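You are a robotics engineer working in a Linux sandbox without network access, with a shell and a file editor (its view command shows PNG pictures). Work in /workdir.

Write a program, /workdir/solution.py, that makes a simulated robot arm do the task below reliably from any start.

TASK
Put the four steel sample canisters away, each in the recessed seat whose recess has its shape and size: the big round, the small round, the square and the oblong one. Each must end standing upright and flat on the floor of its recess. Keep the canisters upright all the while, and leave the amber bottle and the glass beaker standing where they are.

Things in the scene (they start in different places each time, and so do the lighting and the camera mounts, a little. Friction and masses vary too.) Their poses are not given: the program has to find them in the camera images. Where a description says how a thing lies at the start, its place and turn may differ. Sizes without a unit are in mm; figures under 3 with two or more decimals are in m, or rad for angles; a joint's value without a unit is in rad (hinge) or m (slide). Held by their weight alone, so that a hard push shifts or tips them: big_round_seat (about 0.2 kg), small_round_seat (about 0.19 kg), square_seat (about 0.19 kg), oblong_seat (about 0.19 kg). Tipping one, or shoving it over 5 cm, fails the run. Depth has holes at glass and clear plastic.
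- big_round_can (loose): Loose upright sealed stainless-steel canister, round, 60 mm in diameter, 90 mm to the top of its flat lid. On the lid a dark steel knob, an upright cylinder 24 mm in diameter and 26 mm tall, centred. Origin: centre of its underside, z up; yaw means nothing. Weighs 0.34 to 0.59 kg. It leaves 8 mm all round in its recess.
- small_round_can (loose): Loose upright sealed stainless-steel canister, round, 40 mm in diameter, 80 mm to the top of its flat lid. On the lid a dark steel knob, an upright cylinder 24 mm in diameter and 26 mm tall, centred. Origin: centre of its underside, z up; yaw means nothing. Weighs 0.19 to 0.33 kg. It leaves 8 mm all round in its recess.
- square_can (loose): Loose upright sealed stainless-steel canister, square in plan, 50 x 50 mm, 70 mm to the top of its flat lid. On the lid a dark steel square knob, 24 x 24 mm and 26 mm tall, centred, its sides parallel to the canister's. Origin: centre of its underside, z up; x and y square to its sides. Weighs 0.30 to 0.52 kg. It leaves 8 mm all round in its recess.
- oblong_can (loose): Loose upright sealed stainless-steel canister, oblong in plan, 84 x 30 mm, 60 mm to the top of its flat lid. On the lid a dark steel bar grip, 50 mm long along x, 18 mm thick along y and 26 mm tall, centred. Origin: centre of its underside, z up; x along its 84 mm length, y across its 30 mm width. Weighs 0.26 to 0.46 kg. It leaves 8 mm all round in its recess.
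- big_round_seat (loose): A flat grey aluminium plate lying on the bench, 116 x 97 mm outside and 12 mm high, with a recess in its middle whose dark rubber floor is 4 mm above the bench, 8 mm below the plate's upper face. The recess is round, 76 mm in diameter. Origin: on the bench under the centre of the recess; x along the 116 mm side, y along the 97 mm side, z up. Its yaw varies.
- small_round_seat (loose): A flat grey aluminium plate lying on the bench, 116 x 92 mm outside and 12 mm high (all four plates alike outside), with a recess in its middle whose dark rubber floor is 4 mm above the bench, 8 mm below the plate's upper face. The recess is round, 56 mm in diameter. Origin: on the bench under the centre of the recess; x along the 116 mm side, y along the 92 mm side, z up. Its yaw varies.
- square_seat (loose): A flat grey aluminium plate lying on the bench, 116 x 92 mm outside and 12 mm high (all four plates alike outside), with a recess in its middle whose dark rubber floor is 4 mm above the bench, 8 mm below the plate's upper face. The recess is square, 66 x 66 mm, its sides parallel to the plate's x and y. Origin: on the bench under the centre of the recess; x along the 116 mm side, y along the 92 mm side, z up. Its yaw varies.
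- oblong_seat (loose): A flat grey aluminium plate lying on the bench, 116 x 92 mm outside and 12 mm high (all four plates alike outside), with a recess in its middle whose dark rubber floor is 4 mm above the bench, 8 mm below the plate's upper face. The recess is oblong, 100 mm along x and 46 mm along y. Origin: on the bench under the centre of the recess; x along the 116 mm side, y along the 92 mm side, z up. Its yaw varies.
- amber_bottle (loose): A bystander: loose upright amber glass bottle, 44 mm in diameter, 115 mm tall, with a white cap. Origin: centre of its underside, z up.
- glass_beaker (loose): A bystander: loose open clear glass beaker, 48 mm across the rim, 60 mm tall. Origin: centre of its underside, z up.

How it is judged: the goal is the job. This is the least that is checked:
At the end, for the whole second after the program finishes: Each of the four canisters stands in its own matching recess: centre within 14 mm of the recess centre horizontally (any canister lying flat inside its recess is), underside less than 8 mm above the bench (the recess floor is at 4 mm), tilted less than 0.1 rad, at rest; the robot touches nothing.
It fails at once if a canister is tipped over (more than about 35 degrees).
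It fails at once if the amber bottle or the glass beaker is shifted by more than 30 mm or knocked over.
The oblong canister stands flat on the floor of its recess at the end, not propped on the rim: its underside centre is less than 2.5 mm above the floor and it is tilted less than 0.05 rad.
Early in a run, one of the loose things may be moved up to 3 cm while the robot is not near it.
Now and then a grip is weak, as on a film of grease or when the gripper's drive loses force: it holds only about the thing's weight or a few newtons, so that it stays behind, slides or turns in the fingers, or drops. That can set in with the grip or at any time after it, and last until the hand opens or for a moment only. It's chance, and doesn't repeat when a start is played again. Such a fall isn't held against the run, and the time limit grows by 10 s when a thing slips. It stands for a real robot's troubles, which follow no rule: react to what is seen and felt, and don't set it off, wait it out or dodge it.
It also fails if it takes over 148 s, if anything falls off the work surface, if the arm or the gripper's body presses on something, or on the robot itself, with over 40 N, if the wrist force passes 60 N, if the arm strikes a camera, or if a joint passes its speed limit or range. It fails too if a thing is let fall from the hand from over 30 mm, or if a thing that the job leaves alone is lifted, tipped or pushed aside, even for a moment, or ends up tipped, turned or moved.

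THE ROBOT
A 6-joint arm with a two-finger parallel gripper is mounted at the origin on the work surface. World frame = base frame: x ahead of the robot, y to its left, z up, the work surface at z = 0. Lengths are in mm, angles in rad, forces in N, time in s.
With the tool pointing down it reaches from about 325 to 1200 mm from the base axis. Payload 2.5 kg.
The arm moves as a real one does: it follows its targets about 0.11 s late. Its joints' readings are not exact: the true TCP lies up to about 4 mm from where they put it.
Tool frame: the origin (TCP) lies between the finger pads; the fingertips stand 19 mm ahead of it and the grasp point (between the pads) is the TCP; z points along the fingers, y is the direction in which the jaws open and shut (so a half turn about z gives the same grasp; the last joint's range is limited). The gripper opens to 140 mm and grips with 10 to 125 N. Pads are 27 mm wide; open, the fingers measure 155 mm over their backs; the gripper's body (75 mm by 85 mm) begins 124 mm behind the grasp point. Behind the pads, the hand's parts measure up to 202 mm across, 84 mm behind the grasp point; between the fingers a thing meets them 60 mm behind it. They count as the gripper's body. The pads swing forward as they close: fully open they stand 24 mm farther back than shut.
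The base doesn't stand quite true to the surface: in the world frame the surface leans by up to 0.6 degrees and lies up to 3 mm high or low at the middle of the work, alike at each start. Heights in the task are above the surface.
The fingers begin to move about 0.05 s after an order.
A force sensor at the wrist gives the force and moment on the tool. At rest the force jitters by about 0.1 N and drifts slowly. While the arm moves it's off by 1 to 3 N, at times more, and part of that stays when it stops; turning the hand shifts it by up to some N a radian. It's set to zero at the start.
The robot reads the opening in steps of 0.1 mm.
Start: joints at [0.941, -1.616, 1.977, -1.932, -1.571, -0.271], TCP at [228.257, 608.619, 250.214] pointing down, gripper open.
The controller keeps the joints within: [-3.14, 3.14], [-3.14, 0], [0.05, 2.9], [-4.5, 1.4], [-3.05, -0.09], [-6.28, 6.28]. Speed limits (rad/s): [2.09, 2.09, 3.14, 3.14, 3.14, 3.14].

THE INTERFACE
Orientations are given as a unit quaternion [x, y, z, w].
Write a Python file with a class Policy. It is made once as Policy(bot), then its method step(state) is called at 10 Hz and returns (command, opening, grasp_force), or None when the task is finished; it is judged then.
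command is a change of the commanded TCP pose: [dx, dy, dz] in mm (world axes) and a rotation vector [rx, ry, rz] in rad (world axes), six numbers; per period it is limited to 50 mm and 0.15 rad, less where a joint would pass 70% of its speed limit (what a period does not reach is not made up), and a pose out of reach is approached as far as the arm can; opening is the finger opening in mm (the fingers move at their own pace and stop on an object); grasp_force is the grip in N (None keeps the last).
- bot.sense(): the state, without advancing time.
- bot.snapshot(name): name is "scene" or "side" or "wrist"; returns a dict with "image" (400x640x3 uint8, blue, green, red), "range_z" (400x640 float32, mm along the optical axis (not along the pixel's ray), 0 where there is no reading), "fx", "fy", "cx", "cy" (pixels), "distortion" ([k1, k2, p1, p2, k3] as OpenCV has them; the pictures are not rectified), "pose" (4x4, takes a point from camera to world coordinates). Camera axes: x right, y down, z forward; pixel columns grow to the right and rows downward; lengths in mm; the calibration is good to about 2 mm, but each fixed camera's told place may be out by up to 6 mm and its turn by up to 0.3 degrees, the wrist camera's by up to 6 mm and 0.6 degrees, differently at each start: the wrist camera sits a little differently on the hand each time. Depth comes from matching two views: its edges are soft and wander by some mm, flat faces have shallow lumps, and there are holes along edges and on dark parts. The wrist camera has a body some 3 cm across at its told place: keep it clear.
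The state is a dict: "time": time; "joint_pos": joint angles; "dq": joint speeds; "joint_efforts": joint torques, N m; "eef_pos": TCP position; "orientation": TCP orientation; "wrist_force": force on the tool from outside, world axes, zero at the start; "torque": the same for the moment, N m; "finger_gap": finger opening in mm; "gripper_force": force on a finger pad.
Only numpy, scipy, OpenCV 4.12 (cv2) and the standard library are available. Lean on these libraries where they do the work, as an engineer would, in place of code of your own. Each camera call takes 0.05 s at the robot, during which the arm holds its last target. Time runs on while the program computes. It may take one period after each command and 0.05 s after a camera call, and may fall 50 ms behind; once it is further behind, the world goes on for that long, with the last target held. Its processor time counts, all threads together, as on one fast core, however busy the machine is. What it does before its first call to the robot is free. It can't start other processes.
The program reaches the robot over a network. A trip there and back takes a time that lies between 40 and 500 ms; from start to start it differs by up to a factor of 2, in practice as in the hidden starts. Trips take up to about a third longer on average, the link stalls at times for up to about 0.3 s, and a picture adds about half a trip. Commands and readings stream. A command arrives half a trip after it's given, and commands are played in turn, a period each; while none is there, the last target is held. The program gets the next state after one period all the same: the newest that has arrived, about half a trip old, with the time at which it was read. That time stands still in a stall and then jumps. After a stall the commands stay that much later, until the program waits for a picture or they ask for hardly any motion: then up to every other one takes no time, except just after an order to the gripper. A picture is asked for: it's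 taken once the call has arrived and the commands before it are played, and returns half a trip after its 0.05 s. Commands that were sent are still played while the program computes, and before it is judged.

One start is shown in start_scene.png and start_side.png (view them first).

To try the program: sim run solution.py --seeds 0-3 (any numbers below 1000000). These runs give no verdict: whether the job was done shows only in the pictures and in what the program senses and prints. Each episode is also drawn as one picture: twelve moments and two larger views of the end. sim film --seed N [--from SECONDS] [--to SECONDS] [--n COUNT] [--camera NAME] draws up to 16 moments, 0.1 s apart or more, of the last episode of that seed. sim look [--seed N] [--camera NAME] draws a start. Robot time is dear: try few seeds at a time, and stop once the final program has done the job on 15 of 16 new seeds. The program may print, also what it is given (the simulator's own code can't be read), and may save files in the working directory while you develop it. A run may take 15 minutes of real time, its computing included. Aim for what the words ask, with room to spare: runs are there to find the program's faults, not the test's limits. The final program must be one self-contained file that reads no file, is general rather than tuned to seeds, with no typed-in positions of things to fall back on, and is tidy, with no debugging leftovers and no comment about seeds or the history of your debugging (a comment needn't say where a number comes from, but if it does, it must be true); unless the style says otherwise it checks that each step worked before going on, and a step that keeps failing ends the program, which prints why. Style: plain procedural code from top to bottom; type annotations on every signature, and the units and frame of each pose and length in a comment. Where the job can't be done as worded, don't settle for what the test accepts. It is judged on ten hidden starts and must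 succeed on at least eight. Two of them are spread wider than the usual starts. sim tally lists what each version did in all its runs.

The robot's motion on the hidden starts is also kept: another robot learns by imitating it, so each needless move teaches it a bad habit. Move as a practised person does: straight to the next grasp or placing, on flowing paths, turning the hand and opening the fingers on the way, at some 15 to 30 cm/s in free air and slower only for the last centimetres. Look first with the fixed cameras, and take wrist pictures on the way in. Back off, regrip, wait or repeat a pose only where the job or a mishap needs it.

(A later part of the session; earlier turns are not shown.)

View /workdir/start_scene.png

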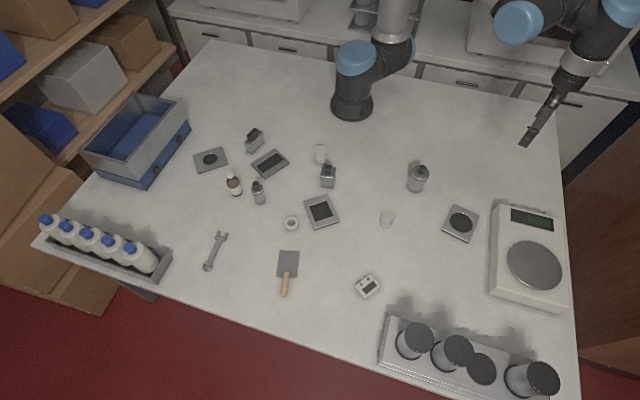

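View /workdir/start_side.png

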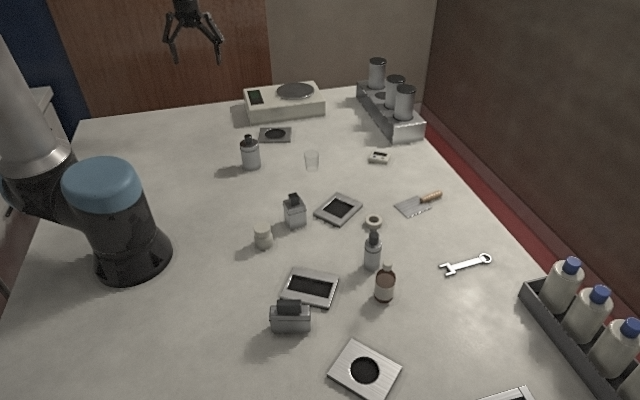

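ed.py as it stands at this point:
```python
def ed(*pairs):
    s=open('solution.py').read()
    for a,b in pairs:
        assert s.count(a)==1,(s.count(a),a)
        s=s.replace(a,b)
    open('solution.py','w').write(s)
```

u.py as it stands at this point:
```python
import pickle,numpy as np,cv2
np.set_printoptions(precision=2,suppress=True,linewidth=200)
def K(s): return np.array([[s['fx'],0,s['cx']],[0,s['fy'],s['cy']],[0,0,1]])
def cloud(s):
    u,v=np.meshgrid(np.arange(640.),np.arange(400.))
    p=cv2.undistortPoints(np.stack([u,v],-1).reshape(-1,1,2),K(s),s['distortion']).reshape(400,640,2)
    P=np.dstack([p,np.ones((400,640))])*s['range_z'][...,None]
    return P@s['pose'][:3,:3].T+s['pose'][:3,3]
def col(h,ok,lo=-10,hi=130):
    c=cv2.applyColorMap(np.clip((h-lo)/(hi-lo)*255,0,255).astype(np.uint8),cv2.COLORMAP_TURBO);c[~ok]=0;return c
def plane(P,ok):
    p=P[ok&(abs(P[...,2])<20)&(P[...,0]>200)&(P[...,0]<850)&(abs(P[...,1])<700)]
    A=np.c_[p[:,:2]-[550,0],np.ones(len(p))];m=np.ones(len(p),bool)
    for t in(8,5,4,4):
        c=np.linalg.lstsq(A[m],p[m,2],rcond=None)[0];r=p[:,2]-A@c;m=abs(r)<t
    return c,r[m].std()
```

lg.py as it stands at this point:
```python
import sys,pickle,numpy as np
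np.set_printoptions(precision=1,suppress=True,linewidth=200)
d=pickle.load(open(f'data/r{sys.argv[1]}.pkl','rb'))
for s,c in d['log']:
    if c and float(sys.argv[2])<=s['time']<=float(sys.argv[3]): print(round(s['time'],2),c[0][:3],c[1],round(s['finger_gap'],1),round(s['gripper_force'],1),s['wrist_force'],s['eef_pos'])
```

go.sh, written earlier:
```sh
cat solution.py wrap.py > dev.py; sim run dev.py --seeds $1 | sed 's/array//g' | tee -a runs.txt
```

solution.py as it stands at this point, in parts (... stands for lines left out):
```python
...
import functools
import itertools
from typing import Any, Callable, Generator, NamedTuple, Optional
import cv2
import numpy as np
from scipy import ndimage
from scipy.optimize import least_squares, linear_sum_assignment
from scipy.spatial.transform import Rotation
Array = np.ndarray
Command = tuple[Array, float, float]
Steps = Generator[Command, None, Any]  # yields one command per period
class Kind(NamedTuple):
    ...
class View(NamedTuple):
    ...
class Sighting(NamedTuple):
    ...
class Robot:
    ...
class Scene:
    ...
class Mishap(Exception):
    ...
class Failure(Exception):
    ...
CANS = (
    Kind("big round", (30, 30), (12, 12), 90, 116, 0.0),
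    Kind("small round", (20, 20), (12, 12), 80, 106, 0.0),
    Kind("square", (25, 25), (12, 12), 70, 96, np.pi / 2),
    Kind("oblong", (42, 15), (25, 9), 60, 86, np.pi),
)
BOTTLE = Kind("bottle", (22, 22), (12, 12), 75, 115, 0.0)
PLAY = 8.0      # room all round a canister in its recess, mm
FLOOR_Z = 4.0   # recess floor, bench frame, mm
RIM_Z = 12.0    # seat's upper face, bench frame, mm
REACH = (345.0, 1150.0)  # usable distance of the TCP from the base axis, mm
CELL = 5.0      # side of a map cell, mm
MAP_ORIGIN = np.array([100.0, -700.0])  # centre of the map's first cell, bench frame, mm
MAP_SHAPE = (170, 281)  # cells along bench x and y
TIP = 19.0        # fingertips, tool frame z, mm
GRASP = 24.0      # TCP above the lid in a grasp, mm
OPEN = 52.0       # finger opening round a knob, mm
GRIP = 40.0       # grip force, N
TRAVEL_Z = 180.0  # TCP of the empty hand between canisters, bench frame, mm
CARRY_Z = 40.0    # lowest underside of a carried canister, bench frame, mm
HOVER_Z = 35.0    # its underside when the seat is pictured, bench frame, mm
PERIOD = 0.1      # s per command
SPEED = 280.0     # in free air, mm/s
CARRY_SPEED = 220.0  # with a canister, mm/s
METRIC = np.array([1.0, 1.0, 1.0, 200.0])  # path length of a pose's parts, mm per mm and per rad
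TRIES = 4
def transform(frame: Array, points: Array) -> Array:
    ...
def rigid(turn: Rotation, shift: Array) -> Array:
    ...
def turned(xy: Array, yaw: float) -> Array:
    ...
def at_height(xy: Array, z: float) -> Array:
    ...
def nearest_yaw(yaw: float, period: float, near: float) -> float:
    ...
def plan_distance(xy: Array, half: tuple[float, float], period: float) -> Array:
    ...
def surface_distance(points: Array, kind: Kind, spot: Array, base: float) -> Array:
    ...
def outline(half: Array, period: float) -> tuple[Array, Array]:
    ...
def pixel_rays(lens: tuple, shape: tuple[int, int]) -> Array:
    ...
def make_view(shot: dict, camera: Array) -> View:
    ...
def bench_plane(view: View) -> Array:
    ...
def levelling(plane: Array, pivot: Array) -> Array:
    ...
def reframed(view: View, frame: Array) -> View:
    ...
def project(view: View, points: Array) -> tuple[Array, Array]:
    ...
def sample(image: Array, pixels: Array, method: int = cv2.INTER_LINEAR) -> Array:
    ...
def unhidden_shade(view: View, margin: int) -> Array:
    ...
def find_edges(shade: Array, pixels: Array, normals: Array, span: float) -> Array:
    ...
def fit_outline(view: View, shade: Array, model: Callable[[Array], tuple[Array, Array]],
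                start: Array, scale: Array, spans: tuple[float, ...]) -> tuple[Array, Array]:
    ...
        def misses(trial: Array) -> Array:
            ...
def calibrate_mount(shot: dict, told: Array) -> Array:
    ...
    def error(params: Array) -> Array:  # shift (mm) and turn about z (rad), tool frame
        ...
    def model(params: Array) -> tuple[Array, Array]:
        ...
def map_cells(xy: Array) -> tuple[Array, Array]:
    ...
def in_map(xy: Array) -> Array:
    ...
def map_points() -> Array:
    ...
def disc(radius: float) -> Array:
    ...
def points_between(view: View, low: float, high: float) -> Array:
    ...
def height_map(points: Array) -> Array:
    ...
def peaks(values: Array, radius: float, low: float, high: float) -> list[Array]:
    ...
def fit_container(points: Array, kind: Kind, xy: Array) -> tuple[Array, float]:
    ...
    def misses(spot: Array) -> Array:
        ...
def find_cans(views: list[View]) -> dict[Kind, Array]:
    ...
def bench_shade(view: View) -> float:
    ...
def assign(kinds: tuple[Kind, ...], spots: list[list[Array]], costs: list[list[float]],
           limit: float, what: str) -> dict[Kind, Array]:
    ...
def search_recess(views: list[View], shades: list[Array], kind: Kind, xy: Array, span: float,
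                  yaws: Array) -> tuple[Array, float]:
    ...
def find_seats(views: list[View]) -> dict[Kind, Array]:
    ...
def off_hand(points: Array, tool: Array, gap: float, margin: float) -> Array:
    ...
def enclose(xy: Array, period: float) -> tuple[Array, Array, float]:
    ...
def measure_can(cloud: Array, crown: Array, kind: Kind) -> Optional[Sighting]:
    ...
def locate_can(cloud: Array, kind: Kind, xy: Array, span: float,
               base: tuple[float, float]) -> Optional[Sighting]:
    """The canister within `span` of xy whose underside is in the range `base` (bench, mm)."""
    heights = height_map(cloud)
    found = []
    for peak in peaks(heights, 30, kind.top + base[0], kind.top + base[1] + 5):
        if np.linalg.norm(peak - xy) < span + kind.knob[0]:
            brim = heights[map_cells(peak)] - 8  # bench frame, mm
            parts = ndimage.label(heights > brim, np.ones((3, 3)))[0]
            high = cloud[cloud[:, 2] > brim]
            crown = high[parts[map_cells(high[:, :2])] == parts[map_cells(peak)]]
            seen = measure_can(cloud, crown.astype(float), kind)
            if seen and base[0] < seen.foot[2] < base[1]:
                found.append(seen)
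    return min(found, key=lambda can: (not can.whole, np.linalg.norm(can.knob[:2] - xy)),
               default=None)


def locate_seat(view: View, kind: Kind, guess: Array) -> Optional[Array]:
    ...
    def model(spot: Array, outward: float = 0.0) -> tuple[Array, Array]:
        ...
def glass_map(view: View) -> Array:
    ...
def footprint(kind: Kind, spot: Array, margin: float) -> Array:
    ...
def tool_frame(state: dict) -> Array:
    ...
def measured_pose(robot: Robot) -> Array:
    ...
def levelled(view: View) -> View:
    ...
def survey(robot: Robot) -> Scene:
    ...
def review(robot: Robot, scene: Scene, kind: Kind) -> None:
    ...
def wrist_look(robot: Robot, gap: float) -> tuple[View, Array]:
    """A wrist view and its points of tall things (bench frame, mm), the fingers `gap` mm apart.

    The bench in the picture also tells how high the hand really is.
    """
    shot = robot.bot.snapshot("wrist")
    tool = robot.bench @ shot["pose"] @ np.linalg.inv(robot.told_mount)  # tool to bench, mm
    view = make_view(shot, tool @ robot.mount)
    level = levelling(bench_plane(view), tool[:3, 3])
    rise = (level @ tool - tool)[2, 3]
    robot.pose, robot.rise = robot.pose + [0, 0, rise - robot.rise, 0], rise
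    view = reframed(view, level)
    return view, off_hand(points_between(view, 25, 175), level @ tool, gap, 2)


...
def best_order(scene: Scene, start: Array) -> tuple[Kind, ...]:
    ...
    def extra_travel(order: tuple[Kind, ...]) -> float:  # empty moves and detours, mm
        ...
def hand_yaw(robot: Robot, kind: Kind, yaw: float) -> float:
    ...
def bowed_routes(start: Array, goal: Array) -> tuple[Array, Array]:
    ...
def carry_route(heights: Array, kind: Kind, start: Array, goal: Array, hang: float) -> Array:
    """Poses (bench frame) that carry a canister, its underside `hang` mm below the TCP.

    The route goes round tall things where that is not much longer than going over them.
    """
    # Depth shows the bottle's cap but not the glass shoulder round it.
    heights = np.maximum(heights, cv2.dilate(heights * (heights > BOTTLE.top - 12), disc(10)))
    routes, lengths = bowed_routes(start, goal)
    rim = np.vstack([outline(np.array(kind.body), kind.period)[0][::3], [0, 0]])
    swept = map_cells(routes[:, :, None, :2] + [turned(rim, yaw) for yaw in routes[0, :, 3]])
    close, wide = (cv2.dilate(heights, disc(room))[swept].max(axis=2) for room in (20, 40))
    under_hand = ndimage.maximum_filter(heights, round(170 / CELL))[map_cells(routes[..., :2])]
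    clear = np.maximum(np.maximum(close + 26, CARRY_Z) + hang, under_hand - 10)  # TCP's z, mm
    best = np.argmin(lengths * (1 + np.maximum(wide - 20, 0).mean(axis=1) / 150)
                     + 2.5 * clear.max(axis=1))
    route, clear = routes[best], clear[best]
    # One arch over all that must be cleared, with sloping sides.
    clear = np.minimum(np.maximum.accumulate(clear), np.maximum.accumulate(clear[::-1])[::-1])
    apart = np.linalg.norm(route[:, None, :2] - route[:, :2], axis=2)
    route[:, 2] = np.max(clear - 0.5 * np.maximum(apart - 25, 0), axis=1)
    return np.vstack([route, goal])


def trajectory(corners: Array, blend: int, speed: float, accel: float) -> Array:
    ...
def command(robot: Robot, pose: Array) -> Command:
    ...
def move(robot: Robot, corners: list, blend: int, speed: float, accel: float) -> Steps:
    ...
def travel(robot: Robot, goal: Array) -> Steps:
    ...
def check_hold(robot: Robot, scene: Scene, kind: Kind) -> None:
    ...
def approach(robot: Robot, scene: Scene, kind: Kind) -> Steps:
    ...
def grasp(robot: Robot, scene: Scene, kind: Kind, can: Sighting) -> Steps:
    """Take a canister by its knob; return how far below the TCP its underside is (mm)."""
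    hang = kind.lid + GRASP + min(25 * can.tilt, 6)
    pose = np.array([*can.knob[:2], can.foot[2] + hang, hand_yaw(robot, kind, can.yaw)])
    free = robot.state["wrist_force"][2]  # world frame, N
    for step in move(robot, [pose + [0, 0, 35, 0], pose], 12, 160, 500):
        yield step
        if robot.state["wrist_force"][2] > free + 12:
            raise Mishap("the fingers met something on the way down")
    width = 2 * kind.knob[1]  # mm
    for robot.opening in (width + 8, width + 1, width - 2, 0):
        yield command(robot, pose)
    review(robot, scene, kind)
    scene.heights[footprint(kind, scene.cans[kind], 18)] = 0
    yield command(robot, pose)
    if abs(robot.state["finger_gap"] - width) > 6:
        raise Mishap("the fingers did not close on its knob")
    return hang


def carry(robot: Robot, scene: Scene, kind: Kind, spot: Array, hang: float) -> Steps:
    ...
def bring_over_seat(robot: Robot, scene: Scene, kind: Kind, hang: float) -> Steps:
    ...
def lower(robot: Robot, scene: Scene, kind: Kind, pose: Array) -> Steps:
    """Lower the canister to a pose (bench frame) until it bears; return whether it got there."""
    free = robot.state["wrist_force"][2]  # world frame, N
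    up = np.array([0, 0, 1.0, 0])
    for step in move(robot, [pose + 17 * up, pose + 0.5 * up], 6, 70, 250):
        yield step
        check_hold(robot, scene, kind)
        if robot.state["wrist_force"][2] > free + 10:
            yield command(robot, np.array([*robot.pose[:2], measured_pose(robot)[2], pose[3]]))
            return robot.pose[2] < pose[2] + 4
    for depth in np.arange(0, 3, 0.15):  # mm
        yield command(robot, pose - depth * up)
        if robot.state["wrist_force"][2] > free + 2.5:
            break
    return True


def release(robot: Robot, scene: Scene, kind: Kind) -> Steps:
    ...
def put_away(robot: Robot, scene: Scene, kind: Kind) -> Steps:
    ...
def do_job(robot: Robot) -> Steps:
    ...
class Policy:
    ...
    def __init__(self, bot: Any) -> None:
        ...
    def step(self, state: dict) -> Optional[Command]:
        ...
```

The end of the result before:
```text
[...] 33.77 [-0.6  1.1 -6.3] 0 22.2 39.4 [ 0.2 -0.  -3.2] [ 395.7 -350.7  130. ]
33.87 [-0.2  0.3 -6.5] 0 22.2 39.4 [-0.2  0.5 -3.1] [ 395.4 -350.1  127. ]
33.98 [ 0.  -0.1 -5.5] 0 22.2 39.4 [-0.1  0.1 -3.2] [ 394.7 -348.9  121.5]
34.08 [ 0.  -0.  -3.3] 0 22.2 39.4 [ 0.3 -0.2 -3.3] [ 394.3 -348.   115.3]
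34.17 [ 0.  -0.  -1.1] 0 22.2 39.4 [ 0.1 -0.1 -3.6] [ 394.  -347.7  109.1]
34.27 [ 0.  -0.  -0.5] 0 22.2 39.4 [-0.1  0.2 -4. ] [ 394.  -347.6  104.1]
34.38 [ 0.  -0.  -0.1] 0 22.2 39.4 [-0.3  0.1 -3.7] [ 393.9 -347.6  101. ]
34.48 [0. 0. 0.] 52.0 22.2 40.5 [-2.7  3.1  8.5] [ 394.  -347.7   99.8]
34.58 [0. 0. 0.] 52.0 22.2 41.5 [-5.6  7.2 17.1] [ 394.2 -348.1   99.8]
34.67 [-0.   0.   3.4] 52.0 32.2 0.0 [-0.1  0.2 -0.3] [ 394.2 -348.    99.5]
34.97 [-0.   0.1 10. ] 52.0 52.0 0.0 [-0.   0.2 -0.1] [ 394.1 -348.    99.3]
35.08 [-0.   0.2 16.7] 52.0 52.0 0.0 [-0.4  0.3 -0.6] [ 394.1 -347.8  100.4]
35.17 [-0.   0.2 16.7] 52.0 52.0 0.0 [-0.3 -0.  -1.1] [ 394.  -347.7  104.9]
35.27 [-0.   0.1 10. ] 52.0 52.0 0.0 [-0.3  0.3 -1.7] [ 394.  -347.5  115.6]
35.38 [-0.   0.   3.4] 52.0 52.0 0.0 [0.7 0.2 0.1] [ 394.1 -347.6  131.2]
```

```bash
cd /workdir; python3 - <<'E'
from ed import ed
ed(('''    for robot.opening in (width + 8, width + 1, width - 2, 0):
        yield command(robot, pose)
    review(robot, scene, kind)
    scene.heights[footprint(kind, scene.cans[kind], 18)] = 0
    yield command(robot, pose)
    if abs(robot.state["finger_gap"] - width) > 6:
        raise Mishap("the fingers did not close on its knob")
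    return hang
''','''    for opening in (width + 8, width + 1, width - 2, 0):  # slowing as the pads meet the knob
        robot.opening = opening
        yield command(robot, pose)
    review(robot, scene, kind)
    scene.heights[footprint(kind, scene.cans[kind], 18)] = 0
    for _ in range(5):  # the readings may be some periods late
        robot.state = robot.bot.sense()
        if abs(robot.state["finger_gap"] - width) < 6 and robot.state["gripper_force"] > GRIP / 2:
            return hang
        yield command(robot, pose)
    raise Mishap("the fingers got no firm hold of its knob")
'''),
("pose + 0.5 * up]","pose + 0.6 * up]"),("np.arange(0, 3, 0.15)","np.arange(-0.3, 3, 0.15)"))
E
time bash go.sh 4-9
```

```text
seed 4: ran (35.07 s, 0.3 s of it while the program computed)
  peaks (forces smoothed over 0.04 s; joint_speed as a share of its limit): {'wrist_N': 14.97, 'joint_speed': 0.32}
  printed:
    oblong (([ 4.01, -0.92]), 0.1, 0.007, True)
       held (([1.04, 2.88]), 35.9, 0.007, True)
       seat [ 4.27 -3.18  0.01]
       rel  (([ 0.14, -0.54]), 4.1, 0.006, True)
    square (([ 3.01, -0.47]), 0.2, 0.006, True)
       held (([-3.59,  1.34]), 35.7, 0.018, False)
       seat [ 2.44 -2.8   0.02]
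       rel  (([-0.03,  0.27]), 4.2, 0.007, True)
    small round (([ 2.32, -2.14]), 0.1, 0.003, True)
       held (([ 2.87, -1.98]), 38.0, 0.014, False)
       seat [ 3.78 -1.65  0.  ]
       rel  (([1.33, 0.09]), 4.3, 0.014, True)
    big round (([ 2.74, -2.25]), 0.1, 0.002, True)
       held (([ 2.24, -2.9 ]), 37.4, 0.005, True)
       seat [ 6.01 -1.87  0.01]
       rel  (([0.21, 0.42]), 4.2, 0.0, True)
    All four canisters stand in their recesses.
    LOG 216192500
seed 5: ran (33.4 s, 0.42 s of it while the program computed)
  peaks (forces smoothed over 0.04 s; joint_speed as a share of its limit): {'wrist_N': 9.57, 'joint_speed': 0.38}
  printed:
    oblong (([ 0.18, -0.75]), -0.0, 0.009, True)
       held (([-0.42,  4.17]), 36.6, 0.003, True)
       seat [-2.22 -1.92 -0.02]
       rel  (([0.04, 0.36]), 3.8, 0.003, True)
    square (([-0.55, -1.43]), -0.0, 0.003, True)
       held (([ 3.06, -1.  ]), 36.4, 0.017, False)
       seat [-0.66  0.46 -0.04]
       rel  (([0.17, 0.04]), 4.0, 0.004, True)
    big round (([-0.7, -0.6]), -0.1, 0.002, True)
       held (([ 2.89, -1.  ]), 36.8, 0.003, True)
       seat [ 0.25 -1.35 -0.  ]
       rel  (([-0.01,  0.15]), 3.9, 0.001, True)
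    small round (([-0.74,  0.38]), -0.1, 0.005, True)
       held (([ 1.71, -2.61]), 37.2, 0.005, False)
       seat [ 1.83 -0.76  0.  ]
       rel  (([ 0.48, -0.43]), 4.0, 0.009, True)
    All four canisters stand in their recesses.
    LOG 216189568
seed 6: ran (35.6 s, 0.26 s of it while the program computed)
  peaks (forces smoothed over 0.04 s; joint_speed as a share of its limit): {'wrist_N': 17.72, 'joint_speed': 0.25}
  printed:
    big round (([-2.97, -3.92]), 0.1, 0.002, True)
       held (([-2.15,  2.99]), 37.9, 0.006, True)
       seat None
       held (([1.69, 3.06]), 37.1, 0.007, True)
       seat [-21.31 -13.65   0.  ]
       rel  (([0.51, 0.19]), 4.1, 0.001, True)
    small round (([-2.51, -5.24]), 0.1, 0.009, True)
       held (([2.64, 2.81]), 32.0, 0.023, False)
       seat [-3.18 -2.19  0.03]
       rel  (([-0.26, -1.87]), 4.2, 0.003, True)
    oblong (([-4.03, -5.3 ]), 0.1, 0.012, True)
       held (([-2.88, -2.52]), 36.8, 0.009, False)
       seat [-2.76 -5.9   0.02]
       rel  (([-0.93, -0.42]), 3.9, 0.01, True)
    square (([-1.71, -4.39]), 0.0, 0.006, True)
       held (([2.18, 0.13]), 36.5, 0.017, False)
       seat [-0.63 -4.17 -0.02]
       rel  (([-0.42, -0.13]), 4.1, 0.004, True)
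    All four canisters stand in their recesses.
    LOG 216195679
seed 7: ran (33.11 s, 0.24 s of it while the program computed)
  peaks (forces smoothed over 0.04 s; joint_speed as a share of its limit): {'wrist_N': 12.67, 'joint_speed': 0.28}
  printed:
    small round (([ 1.97, -5.01]), 0.1, 0.007, True)
       held (([2.83, 2.36]), 36.7, 0.008, False)
       seat [ 3.43 -6.   -0.04]
       rel  (([0.55, 0.7 ]), 4.0, 0.007, True)
    oblong (([ 4.24, -7.64]), -0.0, 0.001, True)
       held (([1.77, 2.12]), 36.3, 0.006, True)
       seat [ 2.84 -4.22  0.07]
       rel  (([ 0.01, -0.5 ]), 4.0, 0.017, True)
    square (([ 3.  , -6.34]), 0.1, 0.005, True)
       held (([-1.5 ,  3.72]), 36.4, 0.01, False)
       seat [ 1.72 -3.63 -0.03]
       rel  (([-0.17,  0.48]), 4.0, 0.007, True)
    big round (([ 1.12, -5.84]), 0.1, 0.004, True)
       held (([ 1.02, -3.22]), 36.2, 0.002, True)
       seat [ 2.95 -5.61 -0.01]
       rel  (([-0.61,  0.19]), 4.1, 0.003, True)
    All four canisters stand in their recesses.
    LOG 216192074
seed 8: ran (39.5 s, 0.26 s of it while the program computed)
  peaks (forces smoothed over 0.04 s; joint_speed as a share of its limit): {'wrist_N': 5.61, 'joint_speed': 0.28}
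  printed:
    small round (([-0.89,  3.8 ]), -0.2, 0.008, True)
       held (([-2.17,  2.24]), 37.4, 0.007, False)
       seat [-2.24  2.17 -0.03]
       rel  (([0.85, 0.54]), 3.8, 0.001, True)
    oblong None
    oblong (([-2.33,  4.63]), -0.3, 0.006, True)
    oblong (([-0.32,  0.02]), -0.3, 0.007, True)
       held (([1.44, 3.59]), 38.2, 0.005, True)
       seat [-1.41  1.48 -0.01]
       rel  (([ 0.6 , -0.51]), 3.6, 0.009, True)
    square (([-2.95,  1.71]), -0.3, 0.004, True)
       held (([-2.96,  2.93]), 38.3, 0.015, False)
       seat [-1.62  1.61 -0.02]
       rel  (([-0.29,  0.42]), 3.8, 0.003, True)
    big round (([-1.64,  3.23]), -0.2, 0.004, True)
       held (([1.75, 3.13]), 37.1, 0.004, True)
       seat [-2.77 -0.56 -0.1 ]
       rel  (([0.66, 0.5 ]), 3.8, 0.002, True)
    All four canisters stand in their recesses.
    LOG 216249959
seed 9: ran (38.08 s, 0.24 s of it while the program computed)
  peaks (forces smoothed over 0.04 s; joint_speed as a share of its limit): {'wrist_N': 9.65, 'joint_speed': 0.36}
  printed:
    oblong (([ 3.41, -5.92]), -0.0, 0.009, True)
       held (([ 0.7 , -2.29]), 37.6, 0.007, False)
       seat [ 6.34 -7.94  0.03]
       rel  (([ 0.01, -0.03]), 3.9, 0.013, True)
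    big round (([ 1.32, -6.44]), 0.0, 0.006, True)
       held (([-1.79, -2.89]), 38.9, 0.006, True)
       seat [ 3.73 -8.74  0.01]
       rel  (([-0.13, -0.15]), 3.9, 0.002, True)
    small round (([-13.17,  11.53]), 0.0, 0.005, True)
       held (([-0.43, -3.04]), 37.5, 0.008, False)
       seat [ 2.66 -7.95  0.03]
       rel  (([ 0.29, -1.16]), 4.0, 0.011, True)
    square None
    square (([ 3.64, -5.76]), 0.0, 0.006, True)
    square (([ 0.18, -0.21]), 0.0, 0.011, True)
       held (([ 1.27, -3.35]), 39.1, 0.015, False)
       seat [ 6.8  -9.91 -0.04]
       rel  (([-0.3 ,  0.01]), 4.0, 0.004, True)
    All four canisters stand in their recesses.
    LOG 216252059
seed 4 drawn, picture: /workdir/pics/film_16_4.png
seed 5 drawn, picture: /workdir/pics/film_16_5.png
seed 6 drawn, picture: /workdir/pics/film_16_6.png
seed 7 drawn, picture: /workdir/pics/film_16_7.png
seed 8 drawn, picture: /workdir/pics/film_16_8.png
seed 9 drawn, picture: /workdir/pics/film_16_9.png
6 run

real	2m3.414s
user	0m0.041s
sys	0m0.013s
```

```bash
cd /workdir; cat > t4.py <<'E'
import pickle,time
from types import SimpleNamespace
from solution import *
from u import col
rows=[]
for f,j,k in((216249959,4,CANS[3]),(216252059,10,CANS[2]),(216195679,2,CANS[0])):
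    d=pickle.load(open(f'data/r{f}.pkl','rb'))
    s=[s for n,t,s in d['shots'] if n=='wrist'][j]
    r=SimpleNamespace(**d['robot'],pose=np.zeros(4),rise=0);r.bot=SimpleNamespace(snapshot=lambda n:s);v,cl=wrist_look(r,52)
    t=v.camera@np.linalg.inv(r.mount);H=height_map(cl)
    print(t[:3,3],[(p,H[map_cells(p)]) for p in peaks(H,30,60,200)]);print(transform(np.linalg.inv(t),cl[cl[:,2]>k.top+4])[:8])
    x=[s for n,t,s in d['shots'] if n=='scene'][1]['image']
    rows.append(np.hstack([s['image'],col(v.points[...,2],v.solid,0,170),x]))
cv2.imwrite('a.png',np.vstack(rows))
for n,tt,s in d['shots']:
    if n=='scene':
        v=levelled(make_view(s,r.bench@s['pose']));print(tt,search_recess([v],[unhidden_shade(v,1)],k,t[:2,3],40,[0]))
E
python3 t4.py; python3 lg.py 216195679 12 19
```

View /workdir/a.png

```text
[374.   393.5  153.46] [(array([355., 415.]), np.float32(121.25517)), (array([475., 140.]), np.float32(64.24913))]
[[  6.3  -28.54  32.19]]
[ 404.95 -121.64  153.93] [(array([ 420., -150.]), np.float32(127.10632)), (array([ 525., -205.]), np.float32(116.64201))]
[[   9.09  -28.88   26.78]
 [ -12.9  -151.91   51.87]
 [ -12.62 -150.74   51.12]
 [ -12.42 -149.71   50.57]
 [ -12.67 -149.47   51.29]
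 [ -12.34 -149.15   48.43]
 [ -13.07 -149.77   50.51]
 [ -12.75 -148.54   49.63]]
[ 581.18 -183.13  152.04] [(array([ 575., -165.]), np.float32(174.95877)), (array([ 590., -330.]), np.float32(87.63743)), (array([ 605., -185.]), np.float32(174.95197)), (array([630., -90.]), np.float32(108.62152))]
[[29.12  0.48 27.17]
 [28.91  3.11 28.07]
 [28.89  3.65 28.13]
 [28.67 -3.23 26.82]
 [28.63 -2.71 26.99]
 [29.01 -1.56 25.22]
 [28.78 -1.08 26.26]
 [29.06 -0.5  25.  ]]
0.175 (array([ 585.18, -187.13,    0.  ]), 0.8747866153717041)
4.4083 (array([ 585.18, -185.13,    0.  ]), 0.9097563624382019)
13.6583 (array([ 611.18, -197.13,    0.  ]), 0.06935584545135498)
21.85 (array([ 567.18, -191.13,    0.  ]), 0.33347341418266296)
29.9 (array([ 571.18, -193.13,    0.  ]), 0.3679414987564087)
12.22 [-0.8 -1.8 -6.4] 52.0 52.0 0.0 [-0.2  0.  -0.1] [637.8 -88.5 157.6]
12.39 [ -1.   -2.2 -10.9] 52.0 52.0 0.0 [-0.3 -0.2  0.2] [638.  -88.4 157.5]
12.5 [ -0.3  -0.9 -14.4] 52.0 52.0 0.0 [-0.2 -0.1  0.5] [638.  -88.5 157.4]
12.6 [  0.   -0.1 -11.1] 52.0 52.0 0.0 [ 0.1 -0.3  0.9] [637.9 -88.9 156.1]
12.7 [ 0.  -0.1 -6.7] 52.0 52.0 0.0 [-0.7  0.1  1. ] [637.4 -90.2 151.6]
12.79 [ 0.  -0.  -2.3] 52.0 52.0 0.0 [-1.  -0.2  1.1] [636.7 -92.  143.8]
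12.9 [0. 0. 0.] 32 52.0 0.0 [-0.6  0.2 -0.3] [636.  -93.5 130.3]
13.0 [0. 0. 0.] 25 52.0 0.0 [-0.5 -0.5 -0.8] [635.7 -94.  118.2]
13.1 [0. 0. 0.] 22 52.0 0.0 [-0.2 -0.2 -0.5] [635.5 -94.1 109.4]
13.2 [0. 0. 0.] 0 52.0 0.0 [-0.   0.3 -0.6] [635.4 -94.1 105. ]
13.3 [-0.   0.   2.8] 0 32.6 0.0 [-0.  -0.2 -0.1] [635.5 -94.1 103.8]
13.76 [-0.   0.1  8.5] 0 21.5 39.8 [ 0.  -0.2  2.2] [635.8 -94.2 103.8]
13.86 [-0.8  0.3 13.8] 0 21.5 39.5 [ 0.1 -0.4 -2.6] [635.7 -94.2 104. ]
13.96 [-6.3  1.7 10.7] 0 21.5 39.5 [-0.1 -0.1 -3.9] [635.3 -94.  105.9]
14.06 [-13.    3.1   4.8] 0 21.5 39.5 [ 0.   0.  -3.7] [635.1 -93.9 112.7]
14.17 [-19.3   3.5   1. ] 0 21.5 39.5 [ 1.  -0.2 -1.4] [634.4 -93.7 125.1]
14.26 [-21.3   1.7   0.3] 0 21.5 39.5 [ 1.4 -0.6 -1.2] [630.2 -92.6 135. ]
14.37 [-21.3  -1.   -0. ] 0 21.5 39.5 [ 1.3 -0.7 -0.6] [618.6 -89.8 142.3]
14.47 [-20.9  -4.3   0. ] 0 21.5 39.5 [ 0.8  0.3 -2.2] [601.5 -86.7 144.8]
14.55 [-19.8  -8.    0. ] 0 21.5 39.5 [ 0.5  0.6 -2.1] [584.6 -84.8 145.4]
14.67 [-18.  -11.5   0.1] 0 21.5 39.5 [ 0.2 -0.1 -2.3] [559.8 -84.9 145.6]
14.76 [-15.8 -14.3   0.1] 0 21.5 39.5 [-0.1  0.7 -2.6] [540.6 -87.9 145.6]
14.87 [-13.7 -16.4   0.1] 0 21.5 39.5 [-0.8  0.5 -2.6] [518.9 -95.2 145.6]
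14.95 [-11.9 -17.7   0.1] 0 21.5 39.5 [-1.   0.2 -2.7] [ 503.4 -103.6  145.7]
15.06 [-10.7 -18.5   0.2] 0 21.5 39.5 [-0.7  0.1 -2. ] [ 485.4 -117.7  145.7]
15.17 [ -9.8 -19.    0.2] 0 21.5 39.5 [-0.5  0.9 -2.4] [ 469.8 -134.5  145.8]
15.26 [ -9.4 -19.2   0.5] 0 21.5 39.5 [-0.1  0.9 -3.3] [ 458.3 -150.3  145.9]
15.36 [ -9.4 -19.2   0.7] 0 21.5 39.5 [-0.7  0.3 -2.3] [ 447.1 -168.4  146. ]
15.47 [ -9.8 -19.    0.4] 0 21.5 39.5 [-0.9  0.3 -2.9] [ 436.1 -188.7  146.2]
15.57 [-10.6 -18.5   0.3] 0 21.5 39.5 [-0.8  0.5 -2.9] [ 426.5 -207.7  146.6]
15.66 [-11.9 -17.8   0.6] 0 21.5 39.5 [ 0.2  0.6 -2.3] [ 417.9 -225.3  147.2]
15.77 [-12.4 -15.2   0.5] 0 21.5 39.5 [ 0.1 -1.  -2.8] [ 407.4 -245.9  147.8]
15.86 [-9.5 -9.9 -2.6] 0 21.5 39.5 [ 0.3 -0.7 -2.8] [ 397.8 -263.   148.1]
15.97 [-5.  -4.8 -4.9] 0 21.5 39.5 [-0.4 -0.2 -2. ] [ 385.5 -282.4  148.6]
16.07 [-1.7 -1.5 -1.7] 0 21.5 39.4 [-1.1 -0.4 -1.7] [ 373.5 -298.1  148.9]
16.16 [-0.1  0.4 -1. ] 0 22.7 18.0 [-1.5 -1.1 -0.9] [ 364.2 -308.7  147.4]
16.52 [-0.3  1.1 -3. ] 0 20.9 45.2 [ 0.   0.  -2.3] [ 353.3 -319.2  140. ]
16.62 [-0.4  1.3 -5.2] 0 20.9 45.2 [ 0.1 -0.1 -2.3] [ 353.2 -319.2  139.9]
16.72 [-0.1  0.4 -6.5] 0 20.9 45.2 [ 0.3 -0.4 -1.8] [ 353.2 -318.9  139.1]
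16.81 [ 0.  -0.1 -5.4] 0 20.9 45.2 [-0.1  0.  -2. ] [ 352.9 -318.2  136.9]
16.92 [ 0.  -0.  -3.2] 0 20.9 45.2 [-0.1  0.3 -1.4] [ 352.6 -317.   132.2]
17.02 [ 0.  -0.  -1.1] 0 20.9 45.2 [-0.7 -0.6 -2.5] [ 352.3 -316.3  126.3]
17.05 [ 0.  -0.  -0.3] 0 20.9 45.2 [-0.4 -0.4 -2.5] [ 352.3 -316.2  124.3]
17.22 [ 0.  -0.  -0.1] 0 20.9 45.2 [-0.3  0.  -3. ] [ 352.2 -316.   117.1]
17.31 [ 0.  -0.  -0.1] 0 20.9 45.2 [-0.3  0.3 -2.4] [ 352.2 -316.   115.9]
17.42 [ 0.  -0.  -0.1] 0 20.9 45.2 [-0.2  0.2 -2.5] [ 352.2 -316.1  115.2]
17.51 [ 0.  -0.  -0.1] 0 20.9 45.3 [-0.2  0.3 -0.9] [ 352.2 -316.1  114.6]
17.6 [0. 0. 0.] 52.0 20.9 45.7 [-1.5  0.1  3.1] [ 352.3 -316.3  114.5]
17.72 [0. 0. 0.] 52.0 20.9 45.9 [-2.1  0.3  5.4] [ 352.3 -316.5  114.4]
17.82 [-0.   0.   3.4] 52.0 21.0 46.1 [-2.8  0.6  7.2] [ 352.4 -316.6  114.4]
18.19 [-0.   0.1 10. ] 52.0 52.0 0.0 [-0.2  0.2  0.1] [ 352.3 -316.3  113.9]
18.28 [ 0.   0.2 16.7] 52.0 52.0 0.0 [-0.1  0.1 -0.5] [ 352.3 -316.2  114.1]
18.39 [ 3.3  0.2 19.9] 52.0 52.0 0.0 [ 0.  -0.  -0.9] [ 352.2 -316.1  116.8]
18.48 [ 8.8  0.  12.4] 52.0 52.0 0.0 [-0.1 -0.2 -1.3] [ 352.2 -316.   124. ]
18.59 [15.1 -0.1  5.3] 52.0 52.0 0.0 [ 0.3  0.4 -0.7] [ 352.5 -315.9  139.3]
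18.69 [20.1 -0.2  0.2] 52.0 52.0 0.0 [-0.4 -0.2  1.5] [ 355.3 -316.1  157.4]
18.78 [20.7 -0.2  0. ] 52.0 52.0 0.0 [-1.   0.2  2.4] [ 361.9 -316.2  170.9]
18.89 [20.7 -0.2  0. ] 52.0 52.0 0.0 [-1.7  0.1  1. ] [ 375.9 -316.3  179.5]
18.99 [20.7 -0.2  0. ] 52.0 52.0 0.0 [-0.9  0.1  1. ] [ 393.9 -316.5  181.8]
```

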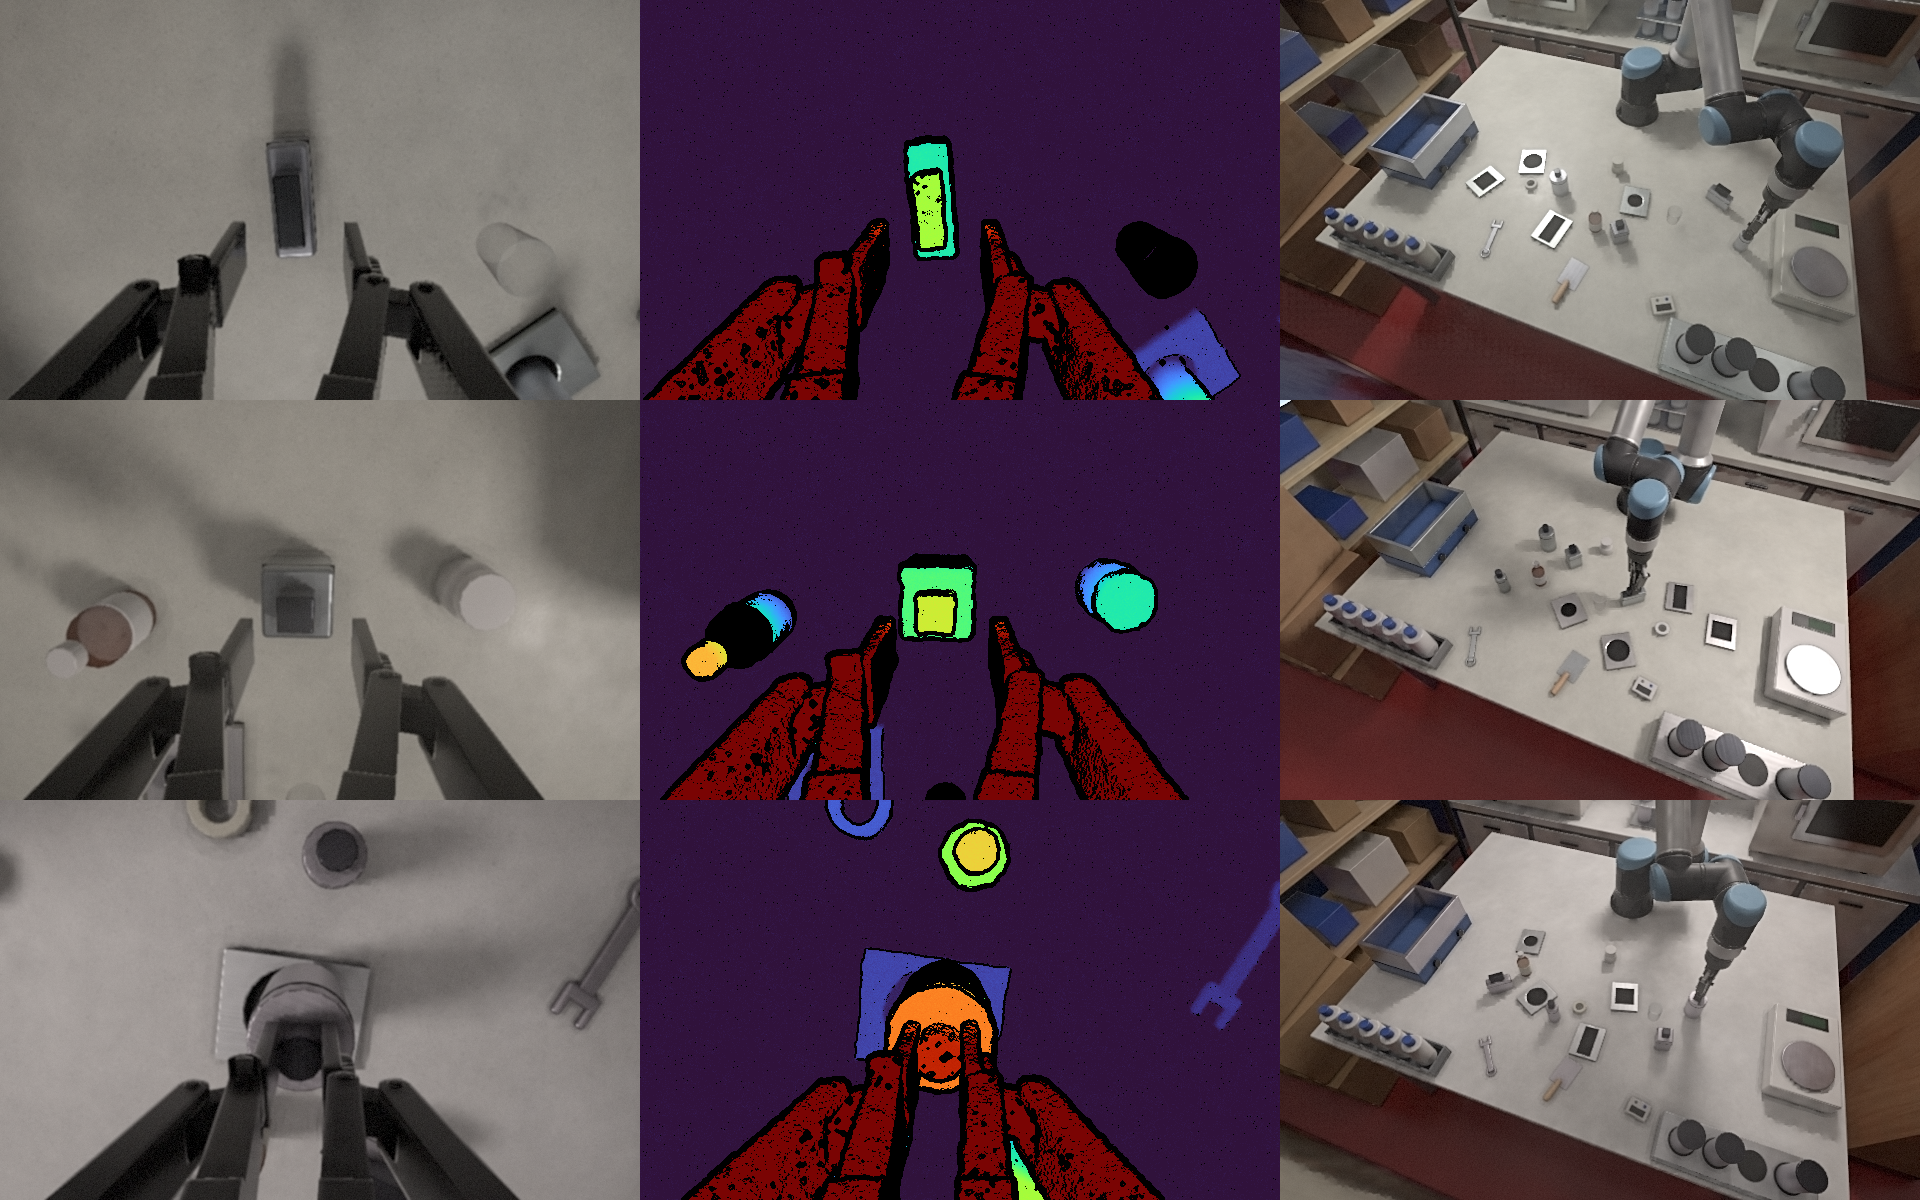

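```bash
cd /workdir; python3 - <<'E'
from ed import ed
ed(('''    view = reframed(view, level)
''','''    speckless = cv2.morphologyEx(view.solid.astype(np.uint8), cv2.MORPH_OPEN, np.ones((3, 3)))
    view = reframed(view, level)._replace(solid=speckless > 0)
'''),
('''    heights = height_map(cloud)
    found = []''','''    cloud = cloud[cloud[:, 2] < kind.top + base[1] + 5]
    heights = height_map(cloud)
    found = []'''),
("peaks(heights, 30, kind.top + base[0], kind.top + base[1] + 5)","peaks(heights, 15, kind.top + base[0], np.inf)"),
("for room in (20, 40)","for room in (20, 48)"))
E
cat > t5.py <<'E'
import pickle,time,glob,re
from types import SimpleNamespace
from solution import *
cv2.setNumThreads(1)
for f in sorted(glob.glob('data/r2*.pkl')):
    d=pickle.load(open(f,'rb'));out=[];T=0
    ts=np.array([s['time'] for s,c in d['log']])
    for n,tt,s in d['shots'][3:]:
        if n!='wrist':continue
        gap=d['log'][min(np.searchsorted(ts,tt),len(ts)-1)][0]['finger_gap']
        r=SimpleNamespace(**d['robot'],pose=np.zeros(4),rise=0);r.bot=SimpleNamespace(snapshot=lambda n:s);v,cl=wrist_look(r,gap)
        t=v.camera@np.linalg.inv(r.mount);t0=time.process_time()
        c=[locate_can(cl,k,t[:2,3],70 if gap>30 else 25,(-4,24) if gap>30 else(13,60)) for k in CANS];T=max(T,(time.process_time()-t0)/4)
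        out.append(''.join('.' if x is None else l.upper() if x.whole else l for x,l in zip(c,'bsqo')))
    print(f,*out,round(T,3))
E
OPENBLAS_NUM_THREADS=1 python3 t5.py
cat > inj.py <<'E'
_P2=Policy;_ls2=locate_seat;_n=[0]
def locate_seat(v,k,g):
    s=_ls2(v,k,g);_n[0]+=1
    if _n[0]==2 and s is not None: print('   INJECT rim');s=s+[9,9,0]
    return s
class Policy(_P2):
    grips=0;since=0;last=1
    def step(s,st):
        r=super().step(st)
        if r is None: return r
        if r[1]==0 and s.last!=0: s.grips+=1;s.since=0
        s.last=r[1];s.since+=1
        if r[1]==0 and s.grips in(1,4,6) and s.since in(11,12):
            print('   INJECT drop',st['time']);return r[0],30,r[2]
        return r
E
cat solution.py wrap.py inj.py > dev_inj.py; sim run dev_inj.py --seeds 10-12 | sed 's/array//g'
```

```text
data/r215641360.pkl ...O .sqo ...O Bsq. Bsq. Bsq. ..Qo bsqo ..Qo .Sqo bsqo .Sqo 0.01
data/r215659568.pkl ..Qo bsqo ..Qo Bsq. Bsq. Bsq. .Sqo bsqo .Sqo ...O .sqo ...O 0.013
data/r215661210.pkl .Sqo bsqo .Sq. Bsq. Bsq. Bs.. ...O .sqo ...O ..Qo ..Qo bsqo ..Qo 0.015
data/r216189568.pkl ...O .sqo ...O ..Qo bsqo ..Qo Bsq. Bsq. Bsq. .Sqo bsqo .Sqo 0.011
data/r216192074.pkl .Sqo bsqo .Sq. ...O .sqo ...O ..Qo bsqo ..Qo Bsq. Bsq. Bs.. 0.008
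data/r216192500.pkl ...O .sqo ...O ..Qo bsqo ..Qo .Sqo bsqo .Sq. Bsq. Bsq. Bs.. 0.014
data/r216195679.pkl Bsq. Bsq. Bsq. Bs.. .Sqo bsqo .Sq. ...O .sqo ...O ..Qo bsqo ..Qo 0.011
data/r216249959.pkl .Sqo bsqo .Sqo ...O ...O ...O .sqo ...O ..Qo bsqo ..Qo Bsq. Bsq. Bsq. 0.013
data/r216252059.pkl ...O .sqo ...O Bsq. Bsq. Bsq. .Sqo bsqo .Sq. ..Qo ..Qo ..Qo bsqo ..Qo 0.011
seed 10: ran (11.52 s, 0.28 s of it while the program computed)
  peaks (forces smoothed over 0.04 s; joint_speed as a share of its limit): {'wrist_N': 3.67, 'joint_speed': 0.22}
  printed:
    small round (([ 0.65, -6.07]), 0.2, 0.005, True)
       INJECT drop 4.9583
       INJECT drop 5.05
    5.5 s, small round canister: it slipped out of the fingers
    small round None
    small round (([ 96.41, -67.6 ]), 10.1, 0.004, False)
    small round (([ 0.81, -0.36]), 10.2, 0.003, False)
    small round (([ 0.83, -0.65]), 10.2, 0.002, False)
    small round (([-0.44,  0.15]), 10.2, 0.005, False)
    Stopped: the small round canister is not to be found standing
    LOG 216354410
seed 11: stopped at 18.66 s: the force at the wrist passed 60 N (18.66 s, 0.24 s of it while the program computed)
  peaks (forces smoothed over 0.04 s; joint_speed as a share of its limit): {'wrist_N': 60.87, 'joint_speed': 0.34}
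  printed:
    oblong (([3.67, 1.02]), -0.2, 0.003, True)
       INJECT drop 5.3667
       INJECT drop 5.475
    5.9 s, oblong canister: it slipped out of the fingers
    oblong (([-1.3 , 39.92]), -0.1, 0.019, True)
       held (([-1.11,  1.9 ]), 36.4, 0.003, False)
       seat [ 1.91 -1.19  0.01]
       rel  (([-1.32, -0.47]), 3.8, 0.01, True)
    big round (([  5.  , -23.17]), -0.2, 0.001, True)
       held (([0.25, 2.66]), 36.8, 0.004, True)
       seat [ 0.22 -1.1   0.  ]
       INJECT rim
seed 12: stopped at 22.90 s: the force at the wrist passed 60 N (22.9 s, 0.28 s of it while the program computed)
  peaks (forces smoothed over 0.04 s; joint_speed as a share of its limit): {'wrist_N': 60.04, 'joint_speed': 0.39}
  printed:
    big round (([ 0.68, -8.56]), -0.0, 0.004, True)
       INJECT drop 7.3
       INJECT drop 7.4167
    7.8 s, big round canister: it slipped out of the fingers
    big round (([ -4.68, -29.55]), -0.2, 0.003, True)
       held (([-1.06, -3.59]), 36.1, 0.003, True)
       seat [ 1.33 -5.81 -0.01]
       rel  (([ 0.53, -0.34]), 3.9, 0.001, True)
    small round (([ 0.21, -5.92]), 0.0, 0.009, True)
       held (([-1.59, -2.89]), 36.3, 0.003, False)
       seat [ 1.46 -1.73 -0.02]
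       INJECT rim
seed 10 drawn, picture: /workdir/pics/film_19_10.png
seed 11 drawn, picture: /workdir/pics/film_19_11.png
seed 12 drawn, picture: /workdir/pics/film_19_12.png
3 run
```

View /workdir/pics/film_19_10.png

```bash
cd /workdir; python3 lg.py 216354410 4.6 6.5; python3 - <<'E'
import pickle,cv2,numpy as np
d=pickle.load(open('data/r216354410.pkl','rb'));W=[s['image'] for n,t,s in d['shots'] if n=='wrist']
cv2.imwrite('a.png',np.hstack(W[2:5]))
E
```

View /workdir/a.png

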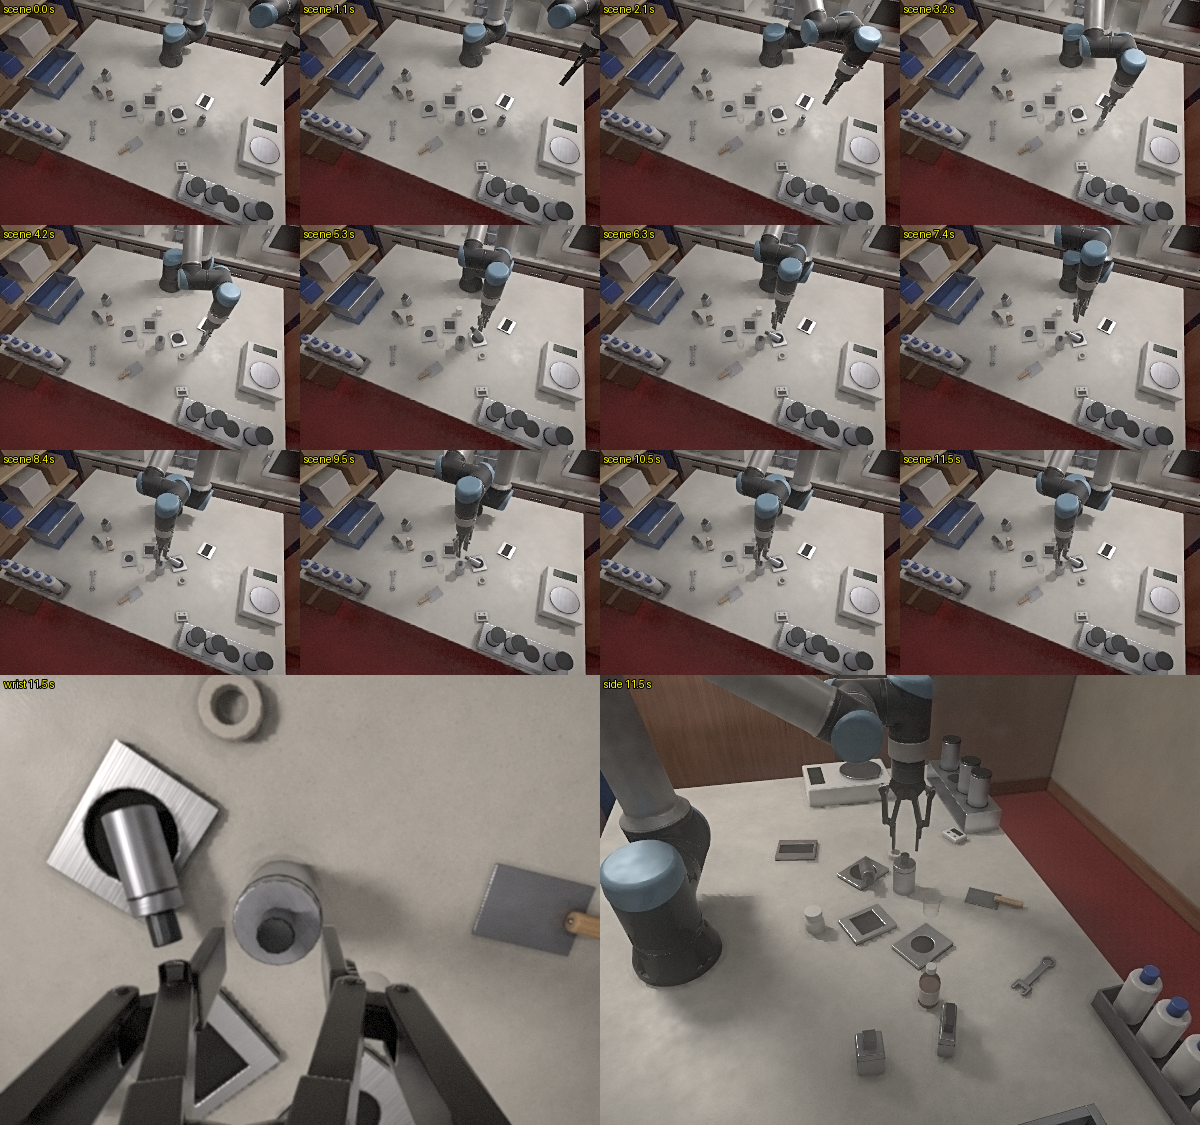

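```text
4.65 [ -3.7 -21.5   0.3] 0 21.5 39.4 [ 0.  -0.  -1.4] [497.  337.2 135.5]
4.75 [ -3.5 -21.5   0.2] 0 21.5 39.4 [ 0.2  0.9 -2.2] [494.3 322.5 140. ]
4.85 [ -3.2 -21.5   0.2] 0 21.5 39.4 [ 0.7  0.3 -1.8] [490.8 303.  141.4]
4.96 [ -2.8 -21.6   0.7] 0 21.5 39.4 [ 0.5  0.  -2.8] [486.8 280.  141.9]
5.05 [ -2.3 -21.6   0.9] 0 21.5 39.4 [-0.3 -0.7 -2.7] [483.7 260.4 142.1]
5.15 [ -1.8 -21.7   0.4] 0 29.6 0.0 [-1.3 -0.5 -0.2] [480.6 238.8 142.5]
5.25 [ -1.1 -21.8   0.1] 0 30.0 0.0 [-0.4  0.2 -0. ] [478.  217.3 143.3]
5.35 [ -0.4 -21.8   0.1] 0 18.1 0.0 [ 0.3 -0.2 -0.2] [475.8 195.6 144.1]
5.45 [0.  0.  0.1] 0 0.2 0.0 [ 0.2 -0.4 -0.9] [474.1 174.  144.5]
5.54 [0.1 3.2 1. ] 52.0 0.0 0.0 [-0.2  0.  -0.6] [473.2 154.  144.7]
5.54 [0.4 9.7 3.1] 52.0 0.0 0.0 [-0.2  0.  -0.6] [473.2 154.  144.7]
5.75 [ 0.6 14.6  4.4] 52.0 0.0 0.0 [-0.1 -0.8 -0.3] [472.5 133.6 144.8]
5.85 [ 0.4 10.1  1. ] 52.0 18.2 0.0 [ 0.1 -1.3 -0.5] [472.4 134.7 145.2]
5.95 [0.1 3.4 0. ] 52.0 43.1 0.0 [-0.  -0.9 -0.5] [472.7 140.6 147.1]
6.06 [0.  0.  2.9] 52.0 52.0 0.0 [-0.6  0.2  0.7] [473.3 152.9 150.9]
6.41 [0.  0.1 8.6] 52.0 52.0 0.0 [-0.2  0.1  0. ] [474.1 173.9 154.3]
```

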